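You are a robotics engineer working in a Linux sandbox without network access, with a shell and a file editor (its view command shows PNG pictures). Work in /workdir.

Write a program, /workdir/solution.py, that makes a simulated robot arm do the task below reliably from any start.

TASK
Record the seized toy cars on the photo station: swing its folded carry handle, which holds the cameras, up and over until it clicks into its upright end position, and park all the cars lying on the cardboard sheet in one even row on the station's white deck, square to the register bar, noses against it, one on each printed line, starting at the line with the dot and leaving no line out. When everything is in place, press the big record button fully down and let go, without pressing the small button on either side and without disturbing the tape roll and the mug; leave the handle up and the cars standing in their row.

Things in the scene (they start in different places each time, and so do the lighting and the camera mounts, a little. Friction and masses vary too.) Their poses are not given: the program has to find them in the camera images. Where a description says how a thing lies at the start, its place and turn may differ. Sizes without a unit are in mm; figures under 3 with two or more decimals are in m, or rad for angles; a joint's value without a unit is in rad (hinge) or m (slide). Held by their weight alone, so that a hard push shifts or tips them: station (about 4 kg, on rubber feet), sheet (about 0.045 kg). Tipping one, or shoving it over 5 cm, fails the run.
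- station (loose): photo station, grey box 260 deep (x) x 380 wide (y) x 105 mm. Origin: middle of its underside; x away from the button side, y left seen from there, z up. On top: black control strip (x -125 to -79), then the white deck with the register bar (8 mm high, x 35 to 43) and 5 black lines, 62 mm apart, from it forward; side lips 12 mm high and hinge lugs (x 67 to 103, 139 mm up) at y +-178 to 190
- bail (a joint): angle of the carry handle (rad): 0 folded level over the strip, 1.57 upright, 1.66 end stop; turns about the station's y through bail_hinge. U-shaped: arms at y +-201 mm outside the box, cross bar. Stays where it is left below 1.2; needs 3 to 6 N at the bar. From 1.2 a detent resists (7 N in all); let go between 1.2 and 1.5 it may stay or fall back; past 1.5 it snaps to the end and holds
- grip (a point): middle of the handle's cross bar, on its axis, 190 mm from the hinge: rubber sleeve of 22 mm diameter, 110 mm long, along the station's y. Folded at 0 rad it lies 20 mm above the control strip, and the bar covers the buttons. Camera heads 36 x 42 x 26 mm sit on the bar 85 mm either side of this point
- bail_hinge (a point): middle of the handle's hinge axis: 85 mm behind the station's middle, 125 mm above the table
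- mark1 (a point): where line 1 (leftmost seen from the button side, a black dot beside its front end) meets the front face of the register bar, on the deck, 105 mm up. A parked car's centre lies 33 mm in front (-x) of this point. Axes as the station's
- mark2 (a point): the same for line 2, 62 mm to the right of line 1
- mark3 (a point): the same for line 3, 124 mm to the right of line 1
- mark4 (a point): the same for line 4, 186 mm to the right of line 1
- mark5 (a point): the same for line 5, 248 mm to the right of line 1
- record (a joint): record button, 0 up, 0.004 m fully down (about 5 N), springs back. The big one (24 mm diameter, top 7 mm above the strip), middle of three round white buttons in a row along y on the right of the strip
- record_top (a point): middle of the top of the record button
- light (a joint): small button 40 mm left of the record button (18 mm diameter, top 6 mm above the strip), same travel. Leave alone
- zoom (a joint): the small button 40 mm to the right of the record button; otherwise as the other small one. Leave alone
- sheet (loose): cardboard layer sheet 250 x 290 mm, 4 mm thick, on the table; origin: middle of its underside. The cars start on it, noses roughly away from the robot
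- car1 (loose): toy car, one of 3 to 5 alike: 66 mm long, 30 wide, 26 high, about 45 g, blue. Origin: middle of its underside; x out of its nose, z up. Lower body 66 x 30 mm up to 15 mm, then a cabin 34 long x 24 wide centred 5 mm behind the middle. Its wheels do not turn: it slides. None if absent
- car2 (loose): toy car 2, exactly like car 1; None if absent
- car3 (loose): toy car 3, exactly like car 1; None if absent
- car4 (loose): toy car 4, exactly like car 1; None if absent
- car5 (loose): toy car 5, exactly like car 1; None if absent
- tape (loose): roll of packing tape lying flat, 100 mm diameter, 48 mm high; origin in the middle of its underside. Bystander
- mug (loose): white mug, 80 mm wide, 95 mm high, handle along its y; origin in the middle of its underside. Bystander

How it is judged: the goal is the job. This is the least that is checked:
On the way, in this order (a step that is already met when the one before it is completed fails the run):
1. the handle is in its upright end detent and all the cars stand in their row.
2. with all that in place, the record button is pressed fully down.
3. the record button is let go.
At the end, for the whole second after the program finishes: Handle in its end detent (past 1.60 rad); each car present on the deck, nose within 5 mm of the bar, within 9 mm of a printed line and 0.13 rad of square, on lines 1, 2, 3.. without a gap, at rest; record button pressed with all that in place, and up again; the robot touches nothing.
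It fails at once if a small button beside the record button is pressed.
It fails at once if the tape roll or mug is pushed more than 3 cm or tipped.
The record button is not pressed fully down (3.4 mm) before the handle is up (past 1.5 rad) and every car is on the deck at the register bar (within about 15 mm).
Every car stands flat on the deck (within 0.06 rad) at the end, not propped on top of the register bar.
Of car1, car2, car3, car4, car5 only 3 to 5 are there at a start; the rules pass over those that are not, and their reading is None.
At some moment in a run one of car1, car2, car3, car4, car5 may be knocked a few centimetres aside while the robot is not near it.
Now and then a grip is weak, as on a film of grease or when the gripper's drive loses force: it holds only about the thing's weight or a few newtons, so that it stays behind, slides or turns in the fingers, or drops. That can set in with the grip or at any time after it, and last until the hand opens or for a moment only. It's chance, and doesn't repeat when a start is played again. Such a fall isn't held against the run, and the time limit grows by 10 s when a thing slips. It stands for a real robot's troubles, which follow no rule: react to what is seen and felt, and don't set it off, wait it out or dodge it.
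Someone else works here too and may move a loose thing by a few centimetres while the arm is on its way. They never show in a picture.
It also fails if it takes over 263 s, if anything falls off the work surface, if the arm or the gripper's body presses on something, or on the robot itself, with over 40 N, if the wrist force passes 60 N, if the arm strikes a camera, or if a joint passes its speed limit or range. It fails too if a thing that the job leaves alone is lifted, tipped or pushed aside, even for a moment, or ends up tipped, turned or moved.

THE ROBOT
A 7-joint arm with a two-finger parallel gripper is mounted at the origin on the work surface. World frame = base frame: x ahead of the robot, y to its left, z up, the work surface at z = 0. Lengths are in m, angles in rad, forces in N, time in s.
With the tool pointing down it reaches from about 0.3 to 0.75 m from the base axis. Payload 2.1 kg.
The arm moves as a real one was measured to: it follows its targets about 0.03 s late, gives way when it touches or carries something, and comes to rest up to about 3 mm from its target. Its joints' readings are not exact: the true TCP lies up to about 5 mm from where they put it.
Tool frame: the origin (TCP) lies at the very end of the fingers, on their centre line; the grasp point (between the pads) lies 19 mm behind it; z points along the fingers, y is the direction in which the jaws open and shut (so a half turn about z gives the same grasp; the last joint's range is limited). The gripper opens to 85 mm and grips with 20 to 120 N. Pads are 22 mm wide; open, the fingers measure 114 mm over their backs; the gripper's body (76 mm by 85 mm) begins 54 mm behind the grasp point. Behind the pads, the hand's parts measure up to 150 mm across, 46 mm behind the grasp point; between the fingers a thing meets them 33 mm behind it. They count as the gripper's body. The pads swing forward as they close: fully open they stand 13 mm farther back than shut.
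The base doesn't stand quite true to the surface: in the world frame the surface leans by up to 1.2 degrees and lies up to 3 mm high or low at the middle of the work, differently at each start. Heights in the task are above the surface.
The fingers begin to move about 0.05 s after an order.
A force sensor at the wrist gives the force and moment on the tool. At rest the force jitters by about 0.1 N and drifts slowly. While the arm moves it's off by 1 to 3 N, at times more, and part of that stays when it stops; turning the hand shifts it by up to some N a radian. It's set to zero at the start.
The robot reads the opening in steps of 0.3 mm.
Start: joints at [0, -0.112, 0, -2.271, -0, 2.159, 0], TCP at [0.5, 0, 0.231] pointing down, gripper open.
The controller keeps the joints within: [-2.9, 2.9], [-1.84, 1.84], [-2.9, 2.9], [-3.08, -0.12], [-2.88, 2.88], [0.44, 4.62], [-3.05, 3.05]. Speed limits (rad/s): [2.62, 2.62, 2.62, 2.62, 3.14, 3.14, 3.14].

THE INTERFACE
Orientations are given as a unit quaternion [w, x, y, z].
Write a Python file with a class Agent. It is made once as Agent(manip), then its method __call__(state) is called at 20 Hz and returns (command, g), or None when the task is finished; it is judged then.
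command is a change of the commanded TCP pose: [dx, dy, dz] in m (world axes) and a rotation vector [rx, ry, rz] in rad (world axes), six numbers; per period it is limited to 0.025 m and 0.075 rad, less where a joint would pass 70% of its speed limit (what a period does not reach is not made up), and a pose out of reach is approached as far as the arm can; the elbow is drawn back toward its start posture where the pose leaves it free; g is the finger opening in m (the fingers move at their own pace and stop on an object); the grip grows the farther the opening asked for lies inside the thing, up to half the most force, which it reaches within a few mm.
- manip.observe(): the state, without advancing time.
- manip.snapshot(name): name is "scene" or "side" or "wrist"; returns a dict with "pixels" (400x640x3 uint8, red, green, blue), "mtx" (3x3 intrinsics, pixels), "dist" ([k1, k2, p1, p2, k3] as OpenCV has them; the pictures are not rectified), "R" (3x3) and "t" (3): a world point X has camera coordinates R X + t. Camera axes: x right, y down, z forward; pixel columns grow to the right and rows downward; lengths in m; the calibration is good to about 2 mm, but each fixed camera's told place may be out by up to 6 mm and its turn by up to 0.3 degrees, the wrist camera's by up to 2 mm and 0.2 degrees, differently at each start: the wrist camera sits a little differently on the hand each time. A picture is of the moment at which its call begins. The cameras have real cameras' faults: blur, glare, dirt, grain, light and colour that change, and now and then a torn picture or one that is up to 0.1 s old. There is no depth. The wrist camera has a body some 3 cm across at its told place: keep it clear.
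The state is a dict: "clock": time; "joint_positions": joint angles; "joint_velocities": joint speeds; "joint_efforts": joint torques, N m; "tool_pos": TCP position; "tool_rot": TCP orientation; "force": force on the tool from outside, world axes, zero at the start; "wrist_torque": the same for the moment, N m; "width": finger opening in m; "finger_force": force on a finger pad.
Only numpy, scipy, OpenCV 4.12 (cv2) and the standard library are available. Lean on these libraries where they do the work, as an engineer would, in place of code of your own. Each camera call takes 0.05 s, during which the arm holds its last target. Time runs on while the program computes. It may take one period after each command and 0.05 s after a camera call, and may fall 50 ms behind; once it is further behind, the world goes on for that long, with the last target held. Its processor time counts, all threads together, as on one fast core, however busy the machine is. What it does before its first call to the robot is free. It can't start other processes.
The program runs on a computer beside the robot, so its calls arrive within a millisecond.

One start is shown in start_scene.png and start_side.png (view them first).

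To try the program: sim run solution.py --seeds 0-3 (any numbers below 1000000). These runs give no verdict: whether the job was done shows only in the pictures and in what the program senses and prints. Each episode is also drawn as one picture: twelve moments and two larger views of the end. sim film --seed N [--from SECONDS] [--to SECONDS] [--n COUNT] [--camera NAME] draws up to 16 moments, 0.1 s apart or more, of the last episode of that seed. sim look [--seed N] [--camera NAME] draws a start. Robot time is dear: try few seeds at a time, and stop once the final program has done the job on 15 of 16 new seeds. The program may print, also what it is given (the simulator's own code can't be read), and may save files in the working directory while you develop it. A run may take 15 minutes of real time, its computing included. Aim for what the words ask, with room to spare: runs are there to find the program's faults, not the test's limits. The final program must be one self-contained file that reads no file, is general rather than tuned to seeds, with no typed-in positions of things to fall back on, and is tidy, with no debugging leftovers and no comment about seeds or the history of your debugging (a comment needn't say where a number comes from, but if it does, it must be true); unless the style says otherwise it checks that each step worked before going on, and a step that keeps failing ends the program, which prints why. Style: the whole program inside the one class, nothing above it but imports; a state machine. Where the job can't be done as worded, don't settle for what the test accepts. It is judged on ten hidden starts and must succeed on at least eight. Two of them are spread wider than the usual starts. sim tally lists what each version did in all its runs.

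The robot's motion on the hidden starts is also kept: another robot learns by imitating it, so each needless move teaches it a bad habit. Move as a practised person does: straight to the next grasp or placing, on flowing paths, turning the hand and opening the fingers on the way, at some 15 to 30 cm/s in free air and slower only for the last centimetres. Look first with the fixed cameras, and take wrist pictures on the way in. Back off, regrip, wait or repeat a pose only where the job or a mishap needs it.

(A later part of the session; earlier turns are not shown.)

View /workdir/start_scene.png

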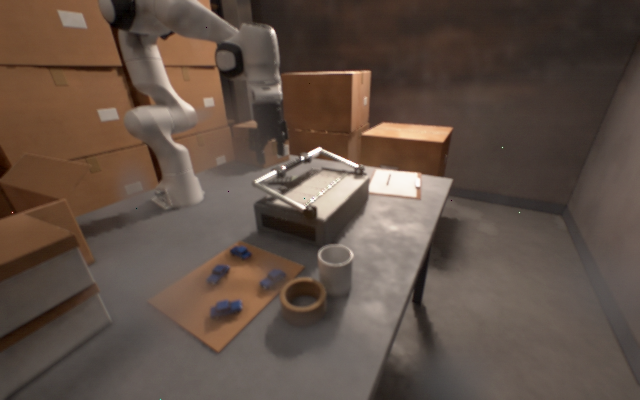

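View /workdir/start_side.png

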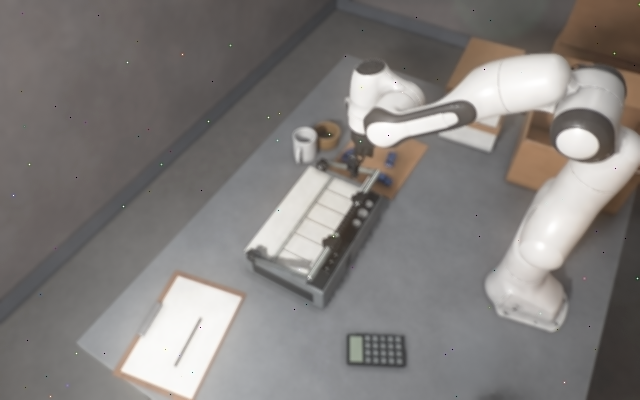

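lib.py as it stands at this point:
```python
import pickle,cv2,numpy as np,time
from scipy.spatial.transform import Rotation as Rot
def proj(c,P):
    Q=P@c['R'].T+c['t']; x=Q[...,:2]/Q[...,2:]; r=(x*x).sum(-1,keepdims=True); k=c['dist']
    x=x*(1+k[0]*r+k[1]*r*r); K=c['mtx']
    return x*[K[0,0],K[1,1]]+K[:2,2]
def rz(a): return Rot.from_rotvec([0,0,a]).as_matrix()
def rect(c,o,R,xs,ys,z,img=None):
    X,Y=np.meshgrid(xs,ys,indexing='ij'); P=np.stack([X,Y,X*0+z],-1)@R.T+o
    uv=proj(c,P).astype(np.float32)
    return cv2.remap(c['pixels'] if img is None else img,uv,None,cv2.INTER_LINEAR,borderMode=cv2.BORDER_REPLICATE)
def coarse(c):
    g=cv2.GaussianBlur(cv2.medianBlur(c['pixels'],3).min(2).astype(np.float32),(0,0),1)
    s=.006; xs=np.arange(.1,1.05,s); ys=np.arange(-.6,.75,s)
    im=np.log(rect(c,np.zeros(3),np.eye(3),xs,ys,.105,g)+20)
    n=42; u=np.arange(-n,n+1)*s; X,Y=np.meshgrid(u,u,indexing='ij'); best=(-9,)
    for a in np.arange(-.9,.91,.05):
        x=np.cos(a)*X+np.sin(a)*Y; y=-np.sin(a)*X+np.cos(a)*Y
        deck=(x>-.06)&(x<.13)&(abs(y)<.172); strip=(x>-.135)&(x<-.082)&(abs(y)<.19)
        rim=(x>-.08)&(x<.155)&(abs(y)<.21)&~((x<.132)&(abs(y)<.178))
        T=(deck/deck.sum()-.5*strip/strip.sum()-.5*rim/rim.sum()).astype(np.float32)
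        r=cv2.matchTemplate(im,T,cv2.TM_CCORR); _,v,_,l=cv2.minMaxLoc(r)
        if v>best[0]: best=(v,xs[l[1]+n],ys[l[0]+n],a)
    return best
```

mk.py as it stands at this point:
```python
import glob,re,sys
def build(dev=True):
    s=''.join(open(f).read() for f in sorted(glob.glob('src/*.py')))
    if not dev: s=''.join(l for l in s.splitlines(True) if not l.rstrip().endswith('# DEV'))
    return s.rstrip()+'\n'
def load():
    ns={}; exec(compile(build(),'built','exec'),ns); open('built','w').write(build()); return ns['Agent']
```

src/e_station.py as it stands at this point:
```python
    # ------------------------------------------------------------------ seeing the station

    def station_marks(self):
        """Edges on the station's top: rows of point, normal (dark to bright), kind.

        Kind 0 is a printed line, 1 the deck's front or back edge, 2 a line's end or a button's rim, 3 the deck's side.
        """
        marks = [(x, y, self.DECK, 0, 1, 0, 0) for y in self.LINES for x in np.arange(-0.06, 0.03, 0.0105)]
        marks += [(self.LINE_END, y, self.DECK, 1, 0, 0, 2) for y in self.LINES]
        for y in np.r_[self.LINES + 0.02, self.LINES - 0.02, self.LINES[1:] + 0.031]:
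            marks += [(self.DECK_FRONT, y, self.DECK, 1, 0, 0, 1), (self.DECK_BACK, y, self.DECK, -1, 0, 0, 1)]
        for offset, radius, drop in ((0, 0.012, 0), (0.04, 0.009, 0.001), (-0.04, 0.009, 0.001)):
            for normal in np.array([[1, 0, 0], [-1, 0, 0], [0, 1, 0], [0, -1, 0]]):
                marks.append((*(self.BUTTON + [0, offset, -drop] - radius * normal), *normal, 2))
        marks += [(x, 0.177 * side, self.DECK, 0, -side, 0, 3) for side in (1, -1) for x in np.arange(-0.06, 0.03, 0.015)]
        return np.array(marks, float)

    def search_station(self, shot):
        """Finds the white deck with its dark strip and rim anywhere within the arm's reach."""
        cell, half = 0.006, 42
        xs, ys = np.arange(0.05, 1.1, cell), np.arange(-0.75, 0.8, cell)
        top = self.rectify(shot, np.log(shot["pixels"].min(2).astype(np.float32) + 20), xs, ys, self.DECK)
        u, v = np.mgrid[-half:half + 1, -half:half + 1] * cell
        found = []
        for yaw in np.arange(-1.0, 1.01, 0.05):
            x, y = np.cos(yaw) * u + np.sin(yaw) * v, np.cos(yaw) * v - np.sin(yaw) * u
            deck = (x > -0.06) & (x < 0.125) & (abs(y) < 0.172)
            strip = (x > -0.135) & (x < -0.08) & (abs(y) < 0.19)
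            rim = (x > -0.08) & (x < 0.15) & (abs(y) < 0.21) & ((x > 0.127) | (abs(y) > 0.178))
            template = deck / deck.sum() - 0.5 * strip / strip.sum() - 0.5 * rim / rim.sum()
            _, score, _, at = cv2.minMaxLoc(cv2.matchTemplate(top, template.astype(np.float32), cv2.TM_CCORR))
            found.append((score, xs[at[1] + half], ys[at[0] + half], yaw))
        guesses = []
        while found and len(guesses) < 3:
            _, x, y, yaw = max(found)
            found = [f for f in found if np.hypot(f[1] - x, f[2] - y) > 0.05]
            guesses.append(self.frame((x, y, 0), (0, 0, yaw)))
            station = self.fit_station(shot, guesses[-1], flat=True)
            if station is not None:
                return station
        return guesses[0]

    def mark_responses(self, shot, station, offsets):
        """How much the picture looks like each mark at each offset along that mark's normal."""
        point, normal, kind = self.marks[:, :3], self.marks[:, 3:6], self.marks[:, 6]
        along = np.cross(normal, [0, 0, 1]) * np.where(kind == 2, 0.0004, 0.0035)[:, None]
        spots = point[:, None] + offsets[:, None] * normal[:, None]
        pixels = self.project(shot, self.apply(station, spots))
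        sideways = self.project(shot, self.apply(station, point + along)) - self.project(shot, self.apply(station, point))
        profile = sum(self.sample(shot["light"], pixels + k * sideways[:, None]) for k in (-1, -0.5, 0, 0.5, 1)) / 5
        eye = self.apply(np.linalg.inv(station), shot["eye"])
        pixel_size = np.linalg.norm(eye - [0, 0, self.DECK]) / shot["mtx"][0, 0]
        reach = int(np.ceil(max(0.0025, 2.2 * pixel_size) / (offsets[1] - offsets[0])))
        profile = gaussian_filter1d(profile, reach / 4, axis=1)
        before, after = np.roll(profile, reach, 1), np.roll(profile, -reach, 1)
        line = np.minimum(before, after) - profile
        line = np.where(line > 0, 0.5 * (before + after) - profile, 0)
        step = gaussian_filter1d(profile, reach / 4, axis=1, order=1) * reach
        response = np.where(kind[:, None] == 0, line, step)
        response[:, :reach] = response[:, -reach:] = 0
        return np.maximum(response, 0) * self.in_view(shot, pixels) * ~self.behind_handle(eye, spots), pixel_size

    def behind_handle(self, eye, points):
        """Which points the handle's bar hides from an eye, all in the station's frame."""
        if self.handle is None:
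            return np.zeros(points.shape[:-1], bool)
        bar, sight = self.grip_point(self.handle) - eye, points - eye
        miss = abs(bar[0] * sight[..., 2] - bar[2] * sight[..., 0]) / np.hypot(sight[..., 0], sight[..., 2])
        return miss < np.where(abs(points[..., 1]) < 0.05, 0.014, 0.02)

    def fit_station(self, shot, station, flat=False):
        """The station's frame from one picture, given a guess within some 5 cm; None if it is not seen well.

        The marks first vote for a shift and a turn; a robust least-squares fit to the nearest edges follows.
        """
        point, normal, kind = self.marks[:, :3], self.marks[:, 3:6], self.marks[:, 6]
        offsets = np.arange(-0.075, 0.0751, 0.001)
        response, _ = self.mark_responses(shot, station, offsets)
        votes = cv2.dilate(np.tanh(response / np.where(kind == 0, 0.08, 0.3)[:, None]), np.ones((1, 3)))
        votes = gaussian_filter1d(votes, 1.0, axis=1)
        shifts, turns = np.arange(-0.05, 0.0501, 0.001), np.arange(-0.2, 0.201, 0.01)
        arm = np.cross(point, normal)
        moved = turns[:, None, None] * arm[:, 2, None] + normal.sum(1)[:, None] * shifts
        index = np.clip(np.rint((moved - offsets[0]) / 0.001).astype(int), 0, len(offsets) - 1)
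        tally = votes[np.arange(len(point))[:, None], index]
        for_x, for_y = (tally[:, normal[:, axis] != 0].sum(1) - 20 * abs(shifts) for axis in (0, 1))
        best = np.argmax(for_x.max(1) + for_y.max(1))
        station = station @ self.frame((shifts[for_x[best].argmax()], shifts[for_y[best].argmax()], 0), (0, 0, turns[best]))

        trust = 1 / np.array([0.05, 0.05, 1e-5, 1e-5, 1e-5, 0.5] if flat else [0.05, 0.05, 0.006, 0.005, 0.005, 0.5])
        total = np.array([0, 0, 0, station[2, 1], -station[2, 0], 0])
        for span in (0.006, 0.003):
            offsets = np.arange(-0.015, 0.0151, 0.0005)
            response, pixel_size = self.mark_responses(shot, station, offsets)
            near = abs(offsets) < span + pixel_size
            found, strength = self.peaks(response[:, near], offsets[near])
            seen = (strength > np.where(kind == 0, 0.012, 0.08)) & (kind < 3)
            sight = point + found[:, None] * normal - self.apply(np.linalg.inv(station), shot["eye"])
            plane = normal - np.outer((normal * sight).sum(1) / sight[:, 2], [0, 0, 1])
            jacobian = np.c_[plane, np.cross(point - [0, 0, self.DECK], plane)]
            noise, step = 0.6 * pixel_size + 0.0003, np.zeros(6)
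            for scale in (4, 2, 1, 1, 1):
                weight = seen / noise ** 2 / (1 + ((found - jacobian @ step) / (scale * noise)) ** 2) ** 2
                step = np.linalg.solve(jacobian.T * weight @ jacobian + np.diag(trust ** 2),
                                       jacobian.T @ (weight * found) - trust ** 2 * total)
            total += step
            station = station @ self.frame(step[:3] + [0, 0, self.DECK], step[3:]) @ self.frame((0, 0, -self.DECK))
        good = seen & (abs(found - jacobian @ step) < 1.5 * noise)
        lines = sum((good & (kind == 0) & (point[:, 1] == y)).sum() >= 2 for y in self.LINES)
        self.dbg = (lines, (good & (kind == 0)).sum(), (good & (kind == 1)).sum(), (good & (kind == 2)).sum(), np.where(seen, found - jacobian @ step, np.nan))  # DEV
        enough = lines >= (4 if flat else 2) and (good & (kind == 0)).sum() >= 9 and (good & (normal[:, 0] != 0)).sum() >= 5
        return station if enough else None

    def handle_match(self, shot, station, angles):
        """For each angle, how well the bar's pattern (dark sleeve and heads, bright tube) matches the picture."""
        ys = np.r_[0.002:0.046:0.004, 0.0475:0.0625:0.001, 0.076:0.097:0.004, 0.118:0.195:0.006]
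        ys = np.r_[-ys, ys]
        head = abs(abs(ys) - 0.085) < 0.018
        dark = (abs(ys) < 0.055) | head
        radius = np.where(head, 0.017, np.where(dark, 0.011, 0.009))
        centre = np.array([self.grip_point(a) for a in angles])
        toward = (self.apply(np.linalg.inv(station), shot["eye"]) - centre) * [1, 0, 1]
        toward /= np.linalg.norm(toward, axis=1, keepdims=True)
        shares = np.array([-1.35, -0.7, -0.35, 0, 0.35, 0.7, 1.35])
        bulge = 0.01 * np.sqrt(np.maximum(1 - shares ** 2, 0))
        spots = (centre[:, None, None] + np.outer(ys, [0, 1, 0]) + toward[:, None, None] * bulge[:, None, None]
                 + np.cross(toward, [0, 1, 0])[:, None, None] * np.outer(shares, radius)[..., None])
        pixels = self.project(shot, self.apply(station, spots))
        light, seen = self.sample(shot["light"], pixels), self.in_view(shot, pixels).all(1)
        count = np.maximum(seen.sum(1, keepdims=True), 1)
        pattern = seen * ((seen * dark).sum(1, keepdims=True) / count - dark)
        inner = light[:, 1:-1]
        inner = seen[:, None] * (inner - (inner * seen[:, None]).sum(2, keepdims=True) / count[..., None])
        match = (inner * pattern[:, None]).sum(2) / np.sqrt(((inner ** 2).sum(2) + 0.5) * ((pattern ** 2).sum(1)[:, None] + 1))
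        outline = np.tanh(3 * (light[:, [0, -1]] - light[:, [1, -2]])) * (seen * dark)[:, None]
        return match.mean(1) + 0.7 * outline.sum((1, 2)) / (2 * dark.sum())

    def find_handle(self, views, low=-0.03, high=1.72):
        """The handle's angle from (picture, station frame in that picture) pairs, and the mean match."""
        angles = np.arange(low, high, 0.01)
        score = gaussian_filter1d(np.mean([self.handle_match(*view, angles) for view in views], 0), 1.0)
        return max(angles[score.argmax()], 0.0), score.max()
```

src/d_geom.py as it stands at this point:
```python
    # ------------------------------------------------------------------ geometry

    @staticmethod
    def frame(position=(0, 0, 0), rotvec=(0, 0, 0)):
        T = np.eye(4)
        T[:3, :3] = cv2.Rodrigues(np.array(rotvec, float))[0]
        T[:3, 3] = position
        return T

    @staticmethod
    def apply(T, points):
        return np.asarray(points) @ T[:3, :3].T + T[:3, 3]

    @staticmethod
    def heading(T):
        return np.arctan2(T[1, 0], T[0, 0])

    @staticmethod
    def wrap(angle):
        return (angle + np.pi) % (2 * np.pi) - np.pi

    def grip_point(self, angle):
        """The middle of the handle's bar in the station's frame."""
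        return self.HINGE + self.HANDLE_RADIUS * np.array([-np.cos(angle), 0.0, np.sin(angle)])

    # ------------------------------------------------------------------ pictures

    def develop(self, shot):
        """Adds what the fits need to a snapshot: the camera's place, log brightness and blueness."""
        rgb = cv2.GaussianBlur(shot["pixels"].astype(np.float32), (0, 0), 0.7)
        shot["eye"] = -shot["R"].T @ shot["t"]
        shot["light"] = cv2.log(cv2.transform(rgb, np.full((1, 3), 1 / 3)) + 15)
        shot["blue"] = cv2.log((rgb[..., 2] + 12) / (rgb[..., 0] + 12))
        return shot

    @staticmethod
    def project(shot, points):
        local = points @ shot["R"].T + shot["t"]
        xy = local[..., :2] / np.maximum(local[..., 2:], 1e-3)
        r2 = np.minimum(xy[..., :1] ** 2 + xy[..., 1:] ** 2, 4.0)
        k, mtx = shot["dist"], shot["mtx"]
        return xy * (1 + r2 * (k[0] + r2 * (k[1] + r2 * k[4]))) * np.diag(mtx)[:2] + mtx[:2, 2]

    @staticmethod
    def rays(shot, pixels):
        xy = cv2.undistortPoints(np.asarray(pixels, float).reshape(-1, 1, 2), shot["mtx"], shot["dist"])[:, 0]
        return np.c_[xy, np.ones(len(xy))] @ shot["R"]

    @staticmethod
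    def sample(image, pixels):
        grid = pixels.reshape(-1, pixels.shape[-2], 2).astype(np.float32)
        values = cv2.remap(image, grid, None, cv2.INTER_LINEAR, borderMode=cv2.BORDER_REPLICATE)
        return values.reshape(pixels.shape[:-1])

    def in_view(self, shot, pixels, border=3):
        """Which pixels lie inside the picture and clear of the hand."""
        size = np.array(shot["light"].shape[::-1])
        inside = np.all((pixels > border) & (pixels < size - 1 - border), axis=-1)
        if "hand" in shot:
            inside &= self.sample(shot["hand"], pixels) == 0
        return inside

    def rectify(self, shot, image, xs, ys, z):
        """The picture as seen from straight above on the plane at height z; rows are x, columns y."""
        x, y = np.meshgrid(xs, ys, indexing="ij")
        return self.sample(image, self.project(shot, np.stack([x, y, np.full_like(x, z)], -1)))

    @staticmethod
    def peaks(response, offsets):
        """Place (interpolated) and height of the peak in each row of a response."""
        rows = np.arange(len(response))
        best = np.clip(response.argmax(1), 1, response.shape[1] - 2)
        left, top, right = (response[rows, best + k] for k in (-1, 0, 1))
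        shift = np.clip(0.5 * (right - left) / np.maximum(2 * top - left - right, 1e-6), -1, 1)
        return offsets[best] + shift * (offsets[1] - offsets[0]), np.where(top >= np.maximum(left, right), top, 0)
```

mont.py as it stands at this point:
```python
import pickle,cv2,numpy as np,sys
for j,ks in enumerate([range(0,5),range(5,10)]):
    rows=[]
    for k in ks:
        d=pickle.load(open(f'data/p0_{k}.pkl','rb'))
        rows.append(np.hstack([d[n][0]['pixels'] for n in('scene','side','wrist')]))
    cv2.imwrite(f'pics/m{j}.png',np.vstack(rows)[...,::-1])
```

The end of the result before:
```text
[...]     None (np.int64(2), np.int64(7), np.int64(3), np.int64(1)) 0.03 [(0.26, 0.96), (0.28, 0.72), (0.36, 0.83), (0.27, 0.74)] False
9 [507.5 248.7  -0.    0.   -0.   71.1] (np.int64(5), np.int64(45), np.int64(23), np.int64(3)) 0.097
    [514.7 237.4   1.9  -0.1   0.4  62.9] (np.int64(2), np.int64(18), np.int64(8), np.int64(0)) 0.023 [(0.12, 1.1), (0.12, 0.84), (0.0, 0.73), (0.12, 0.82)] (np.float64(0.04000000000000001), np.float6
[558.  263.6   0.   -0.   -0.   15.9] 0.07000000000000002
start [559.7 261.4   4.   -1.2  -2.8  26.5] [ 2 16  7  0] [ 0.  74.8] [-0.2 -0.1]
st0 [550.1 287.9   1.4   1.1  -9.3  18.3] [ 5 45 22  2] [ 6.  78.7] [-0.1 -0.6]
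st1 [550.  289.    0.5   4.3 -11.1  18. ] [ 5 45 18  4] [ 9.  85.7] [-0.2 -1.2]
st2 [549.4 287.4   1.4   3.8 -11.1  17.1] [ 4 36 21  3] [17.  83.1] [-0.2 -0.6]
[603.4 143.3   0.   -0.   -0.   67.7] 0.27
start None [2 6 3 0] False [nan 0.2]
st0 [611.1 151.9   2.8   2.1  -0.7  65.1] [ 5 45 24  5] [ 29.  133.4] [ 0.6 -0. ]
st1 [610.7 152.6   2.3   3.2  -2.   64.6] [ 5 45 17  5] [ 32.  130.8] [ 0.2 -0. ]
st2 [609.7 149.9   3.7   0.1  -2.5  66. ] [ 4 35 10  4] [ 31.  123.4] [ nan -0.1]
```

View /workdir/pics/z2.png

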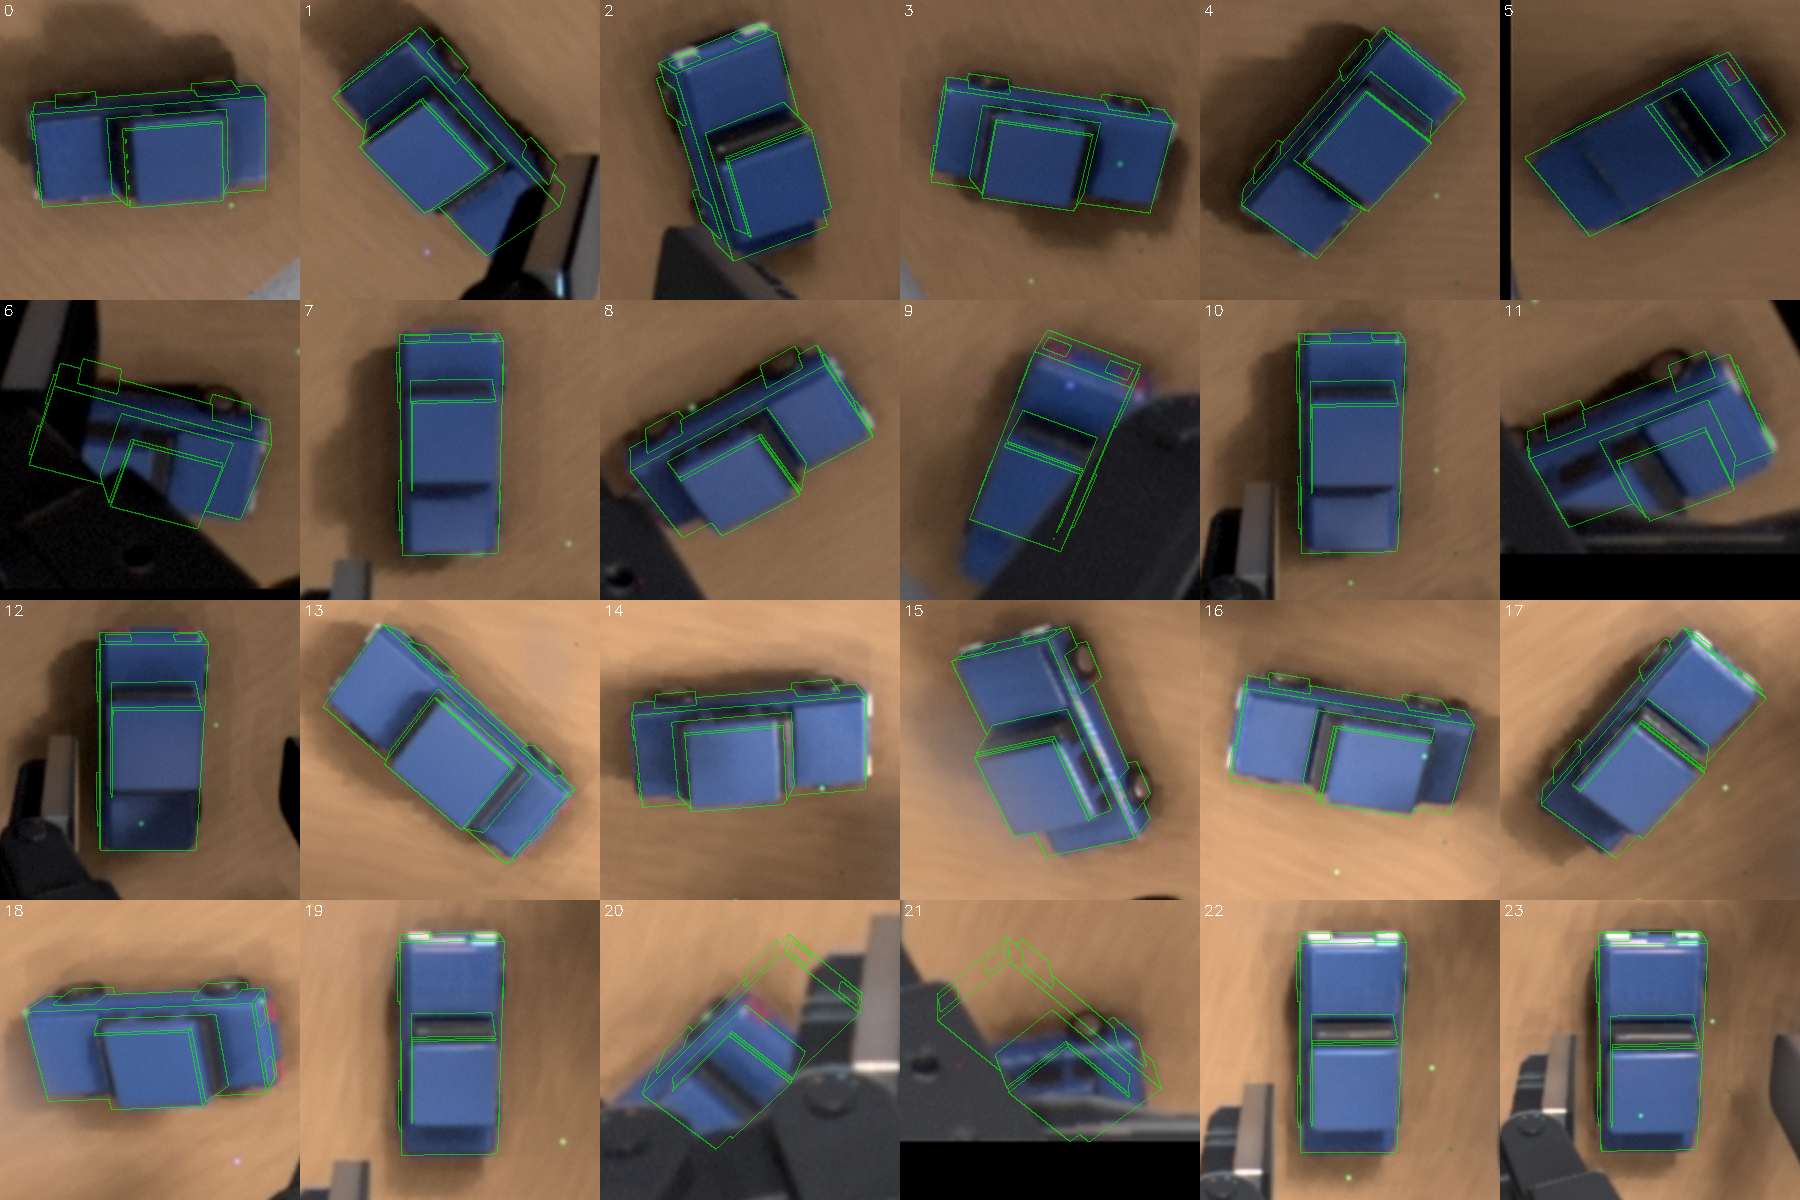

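```bash
cd /workdir; cat > t6.py <<'E'
from lib import *
import mk
np.set_printoptions(precision=2,suppress=True,linewidth=220)
A=mk.load(); a=A.__new__(A); a.marks=a.station_marks(); T=[]
for f in('data/p1_0.pkl','data/p1_1.pkl'):
    log,pics=pickle.load(open(f,'rb')); a.handle=None; s,sc=a.develop(pics[0]),a.develop(pics[1]); S=a.search_station(s); a.handle=a.find_handle([(s,S),(sc,S)])[0]
    for c in pics[2:24]:
        if c['tag'] in('st0','st1','st2'):
            W=a.fit_station(a.develop(c),S); an=np.arange(-.04,.45,.02); print(c['tag'],a.handle_match(c,W,an))
            h=a.find_handle([(c,W)])[0]; im=cv2.resize((255*(c['pixels']/255)**.6).astype(np.uint8),None,fx=2,fy=2)
            for y,r in((.055,.011),(-.055,.011),(.067,.009),(-.067,.009),(.15,.009),(-.15,.009)):
                t=np.linspace(0,6.28,24); p=a.project(c,a.apply(W,a.grip_point(h)+np.c_[r*np.cos(t),t*0+y,r*np.sin(t)]))
                for q in p: cv2.circle(im,(int(q[0]*2+.5),int(q[1]*2+.5)),1,(0,255,0),-1)
            m=a.project(c,a.apply(W,a.grip_point(h)))*2; T.append(cv2.getRectSubPix(im,(600,600),tuple(m)))
cv2.imwrite('pics/z.png',np.vstack([np.hstack(T[:3]),np.hstack(T[3:])])[...,::-1])
E
python3 t6.py
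```

View /workdir/pics/z.png

```text
st0 [0.69 0.71 0.74 0.76 0.78 0.79 0.79 0.76 0.7  0.62 0.57 0.58 0.6  0.64 0.69 0.67 0.58 0.49 0.46 0.46 0.5  0.44 0.42 0.25 0.1 ]
st1 [0.56 0.64 0.68 0.74 0.78 0.82 0.86 0.85 0.84 0.83 0.82 0.79 0.72 0.64 0.57 0.58 0.57 0.53 0.48 0.43 0.42 0.36 0.43 0.43 0.27]
st2 [ 0.57  0.57  0.57  0.6   0.66  0.69  0.72  0.72  0.73  0.76  0.84  0.82  0.7   0.55  0.46  0.37  0.28  0.31  0.33  0.28 -0.06 -0.2  -0.2  -0.25 -0.23]
st0 [0.59 0.58 0.59 0.6  0.63 0.64 0.64 0.61 0.6  0.59 0.62 0.68 0.79 0.94 1.2  1.3  1.33 1.34 1.31 1.31 1.08 0.87 0.62 0.41 0.3 ]
st1 [0.24 0.24 0.27 0.3  0.36 0.4  0.44 0.49 0.54 0.57 0.6  0.61 0.65 0.74 1.   1.13 1.2  1.25 1.32 1.27 1.25 1.04 0.71 0.52 0.29]
st2 [ 0.13  0.09  0.09  0.09  0.13  0.17  0.27  0.37  0.46  0.46  0.43  0.47  0.55  0.6   0.79  1.07  1.16  1.21  1.23  1.04  0.74  0.36  0.18 -0.07 -0.09]
```

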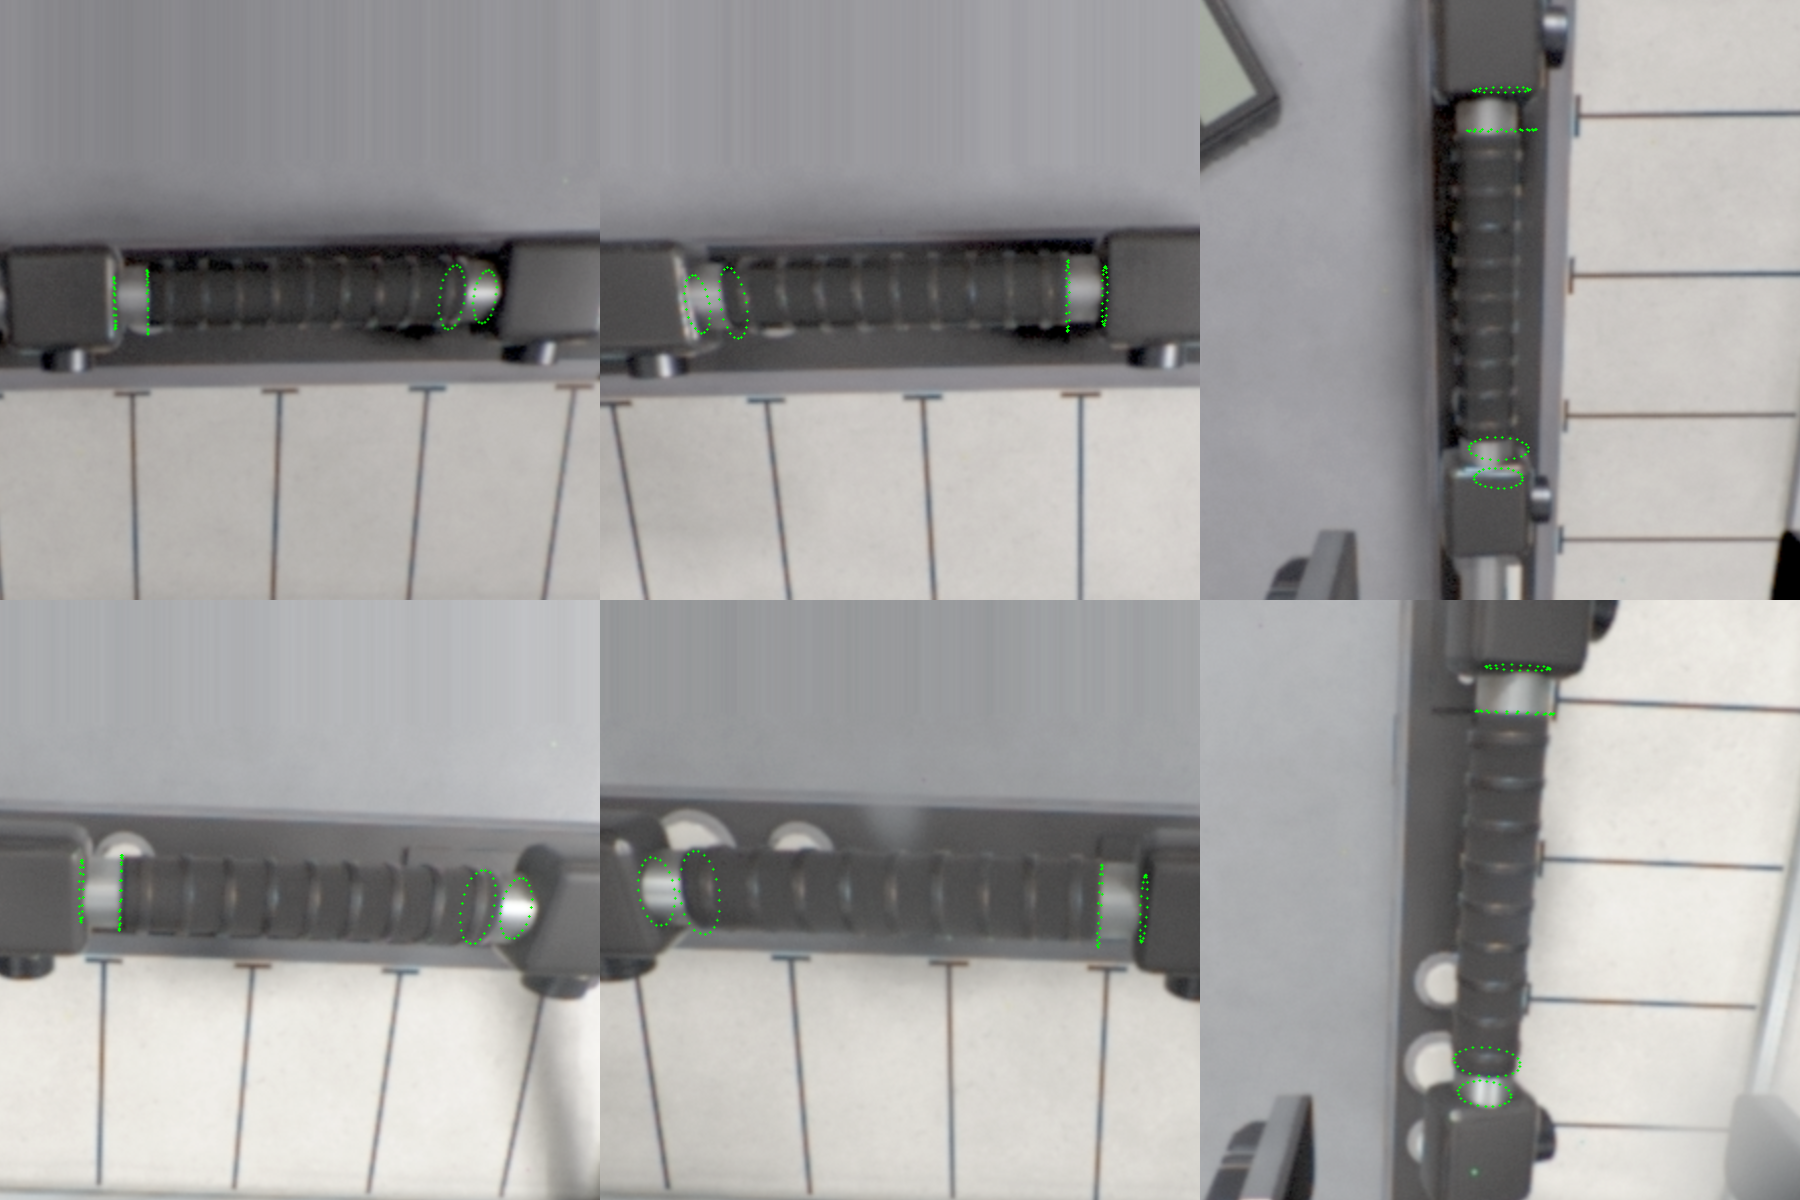

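```bash
cd /workdir; python3 - <<'E'
s=open('src/e_station.py').read()
i=s.index('        outline = np.tanh(3'); j=s.index('    def find_handle')
s=s[:i]+'''        if "hand" in shot:
            tube, sleeve = abs(abs(ys) - 0.056) < 0.001, abs(abs(ys) - 0.054) < 0.001
            edges = 2 * np.tanh(light[:, 2:5, tube] - light[:, 2:5, sleeve]) * seen[:, None, tube]
        else:
            edges = 0.7 * np.tanh(3 * (light[:, [0, -1]] - light[:, [1, -2]]))[..., dark] * seen[:, None, dark]
        return match.mean(1) + edges.mean((1, 2))

'''+s[j:]
s+='''    def find_ring(self, shots, radius, height):
        """Where on the table a round rim of this radius and height shows best in all the pictures."""
        cell = 0.002
        xs, ys = np.arange(0.2, 0.95, cell), np.arange(-0.7, 0.7, cell)
        u, v = np.mgrid[-32:33, -32:33] * cell
        ring = np.exp(-0.5 * ((np.hypot(u, v) - radius) / 0.003) ** 2)
        ring, doubled = ring / ring.sum(), 2 * np.arctan2(v, u)
        score = 1.0
        for shot in shots:
            top = cv2.GaussianBlur(self.rectify(shot, shot["light"], xs, ys, height), (0, 0), 1.0)
            gx, gy = np.gradient(top)
            norm = gx ** 2 + gy ** 2 + 0.015 ** 2
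            radial = (cv2.filter2D((gx ** 2 - gy ** 2) / norm, -1, ring * np.cos(doubled))
                      + cv2.filter2D(2 * gx * gy / norm, -1, ring * np.sin(doubled)))
            score = score + cv2.dilate(radial, np.ones((7, 7))) + 0.3 * radial
        i, j = np.unravel_index(score.argmax(), score.shape)
        self.dbg = score.max() - 1  # DEV
        return np.array([xs[i], ys[j]])

'''
open('src/e_station.py','w').write(s)
E
sed -i 's/W=a.fit_station(a.develop(c),S);/c["hand"]=np.zeros((400,640),np.float32); W=a.fit_station(a.develop(c),S);/; s/h=a.find_handle(\[(c,W)\])\[0\];/h=a.find_handle([(c,W)],a.handle-.15,a.handle+.15)[0]; print(h);/' t6.py; python3 t6.py
cat > t7.py <<'E'
from lib import *
import mk
np.set_printoptions(precision=3,suppress=True,linewidth=220)
A=mk.load(); a=A.__new__(A); T=[]
for k in range(10):
    d=pickle.load(open(f'data/p0_{k}.pkl','rb')); s,sc=[a.develop(d[n][0]) for n in('side','scene')]
    t=time.time(); m=a.find_ring([s,sc],.038,.095); sm=a.dbg; tp=a.find_ring([s,sc],.045,.048); t=time.time()-t
    cars=[]; im=sc['pixels'].copy()
    for b in a.blue_blobs(sc):
        r=a.rays(sc,b).mean(0); p=sc['eye']+r*(.017-sc['eye'][2])/r[2]; cars.append(p[:2]); im[b[:,1],b[:,0]]=(255,0,255)
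    cars=np.array(cars); print(k,m,round(sm,2),tp,round(a.dbg,2),round(t,2),np.sort(np.linalg.norm(cars-m,axis=1)),np.linalg.norm(cars-tp,axis=1).min().round(3),len(a.blue_blobs(s)))
    th=np.linspace(0,6.28,40)
    for c,r,z in((m,.04,.095),(tp,.05,.048)):
        for q in a.project(sc,np.c_[c[0]+r*np.cos(th),c[1]+r*np.sin(th),th*0+z]): cv2.circle(im,(int(q[0]+.5),int(q[1]+.5)),0,(0,255,0))
    T.append(im[100:,80:450])
cv2.imwrite('pics/z.png',np.vstack([np.hstack(T[:5]),np.hstack(T[5:])])[...,::-1])
log,pics=pickle.load(open('data/p1_1.pkl','rb'))
def fk(q):
    T=np.eye(4)
    for (a_,d,al),t in zip([(0,.333,0),(0,0,-1),(0,.316,1),(.0825,0,1),(-.0825,.384,-1),(0,0,1),(.088,0,1)],q):
        T=T@a.frame((a_,0,0),(al*np.pi/2,0,0))@a.frame((0,0,d),(0,0,t))
    return T
for c in pics:
    if c['tag'] in('start','st1','st2','c0','c1'):
        st=c['st']; R=Rot.from_quat(st['tool_rot'],scalar_first=True).as_matrix(); p=st['tool_pos']; F=fk(st['joint_positions'])
        print(st['joint_positions'],round(np.arctan2(p[1],p[0])-np.arctan2(R[1,0],R[0,0]),3),a.apply(np.linalg.inv(F),p),(F[:3,:3].T@R)[0])
E
python3 t7.py; sim film --seed 8 --from 0 --to 4.5 --n 4 --camera scene
```

View /workdir/pics/z.png

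```text
st0 [ 1.46  1.65  1.46  1.31  1.56  2.04  2.04  1.67  1.46  1.28  1.06  0.86  0.81  1.35  1.39  1.19  1.07  0.83  0.61  0.59  0.72  0.29 -0.46 -0.12  0.18]
0.06999999999999994
st1 [ 1.41  1.3   1.11  1.08  1.22  1.54  1.92  1.61  1.22  1.06  0.92  0.91  1.17  0.8   0.34  0.07  0.33  0.35  0.31  0.2  -0.03 -0.11  0.09  0.29  0.35]
0.07999999999999995
st2 [ 1.39  1.35  1.1   1.04  1.2   1.5   1.86  1.65  1.26  1.06  0.94  1.06  1.12  0.62  0.25 -0.01  0.14  0.14 -0.1  -0.28 -0.52 -0.45 -0.44 -0.29 -0.24]
0.07999999999999995
st0 [1.06 1.03 1.02 1.   1.16 1.33 1.2  1.08 1.12 1.22 1.26 1.29 1.32 1.6  1.68 1.38 1.41 1.92 2.08 1.54 1.18 1.01 0.55 0.52 0.6 ]
0.31000000000000016
st1 [0.29 0.28 0.36 0.45 0.52 0.57 0.65 0.71 0.81 0.91 0.97 1.03 1.11 1.32 1.25 1.14 1.28 1.46 2.1  1.47 0.99 0.91 0.62 0.39 0.18]
0.3200000000000002
st2 [-0.24 -0.44 -0.42 -0.3  -0.1   0.06  0.21  0.41  0.64  0.72  0.68  0.86  1.05  1.15  1.13  1.16  1.33  1.71  2.12  1.44  0.97  0.63  0.27  0.05 -0.14]
0.3200000000000002
0 [ 0.736 -0.15 ] 1.86 [ 0.764 -0.324] 1.65 0.51 [0.172 0.176 0.276 0.299 0.307] 0.234 4
1 [ 0.738 -0.232] 1.63 [ 0.794 -0.4  ] 1.63 0.55 [0.135 0.178 0.244 0.267] 0.253 4
2 [ 0.71  -0.176] 1.85 [ 0.768 -0.308] 1.32 0.6 [0.208 0.238 0.254] 0.278 3
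3 [ 0.758 -0.21 ] 1.82 [ 0.742 -0.32 ] 1.33 0.52 [0.231 0.281 0.323 0.378] 0.255 2
4 [ 0.776 -0.216] 1.75 [ 0.782 -0.348] 1.32 0.52 [0.184 0.226 0.254 0.306] 0.167 3
5 [ 0.76  -0.202] 1.88 [ 0.728 -0.318] 1.15 0.6 [0.173 0.246 0.255 0.306 0.347] 0.163 3
6 [ 0.832 -0.214] 1.95 [ 0.856 -0.252] 1.43 0.6 [0.279 0.281 0.35 ] 0.279 0
7 [ 0.76  -0.194] 1.81 [ 0.79  -0.234] 1.25 0.6 [0.221 0.286 0.301] 0.252 2
8 [ 0.716 -0.158] 1.74 [ 0.732 -0.19 ] 1.29 0.42 [0.217 0.233 0.3  ] 0.223 1
9 [ 0.76  -0.168] 1.73 [ 0.866 -0.296] 1.42 0.62 [0.177 0.222 0.251 0.307] 0.256 2
[-0.    -0.112 -0.    -2.273 -0.     2.159 -0.   ] -0.0 [ 0.   -0.    0.28] [ 1. -0.  0.]
[ 0.266  0.229  0.11  -1.791 -0.028  2.02   0.285] 0.267 [-0.   -0.    0.28] [ 1. -0. -0.]
[ 0.254 -0.068 -0.03  -2.142 -0.001  2.073  1.693] 1.692 [-0.    0.    0.28] [ 1.  0. -0.]
[-0.144 -0.01  -0.232 -2.128 -0.007  2.12   0.879] 0.874 [-0.   -0.    0.28] [ 1.  0. -0.]
[-0.341  0.287 -0.036 -2.262  0.021  2.547 -0.641] -0.625 [ 0.   -0.    0.28] [ 1. -0.  0.]
[-0.145  0.295 -0.227 -2.261  0.116  2.547  2.191] 2.272 [-0.    0.    0.28] [ 1. -0. -0.]
[-0.488  0.288  0.107 -2.262 -0.057  2.548  0.214] 0.173 [-0.   -0.    0.28] [ 1. -0. -0.]
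picture: /workdir/pics/part_0_8.png
```

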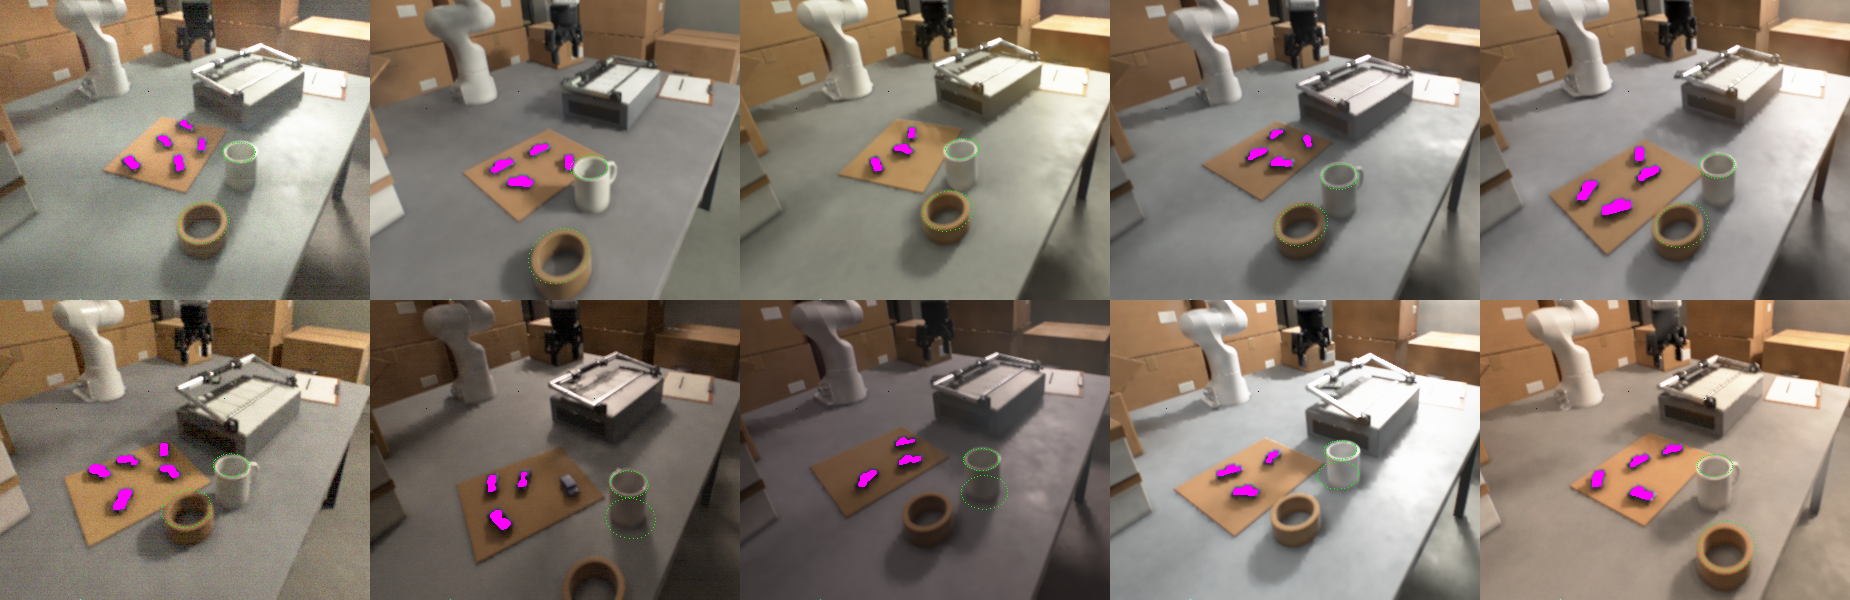

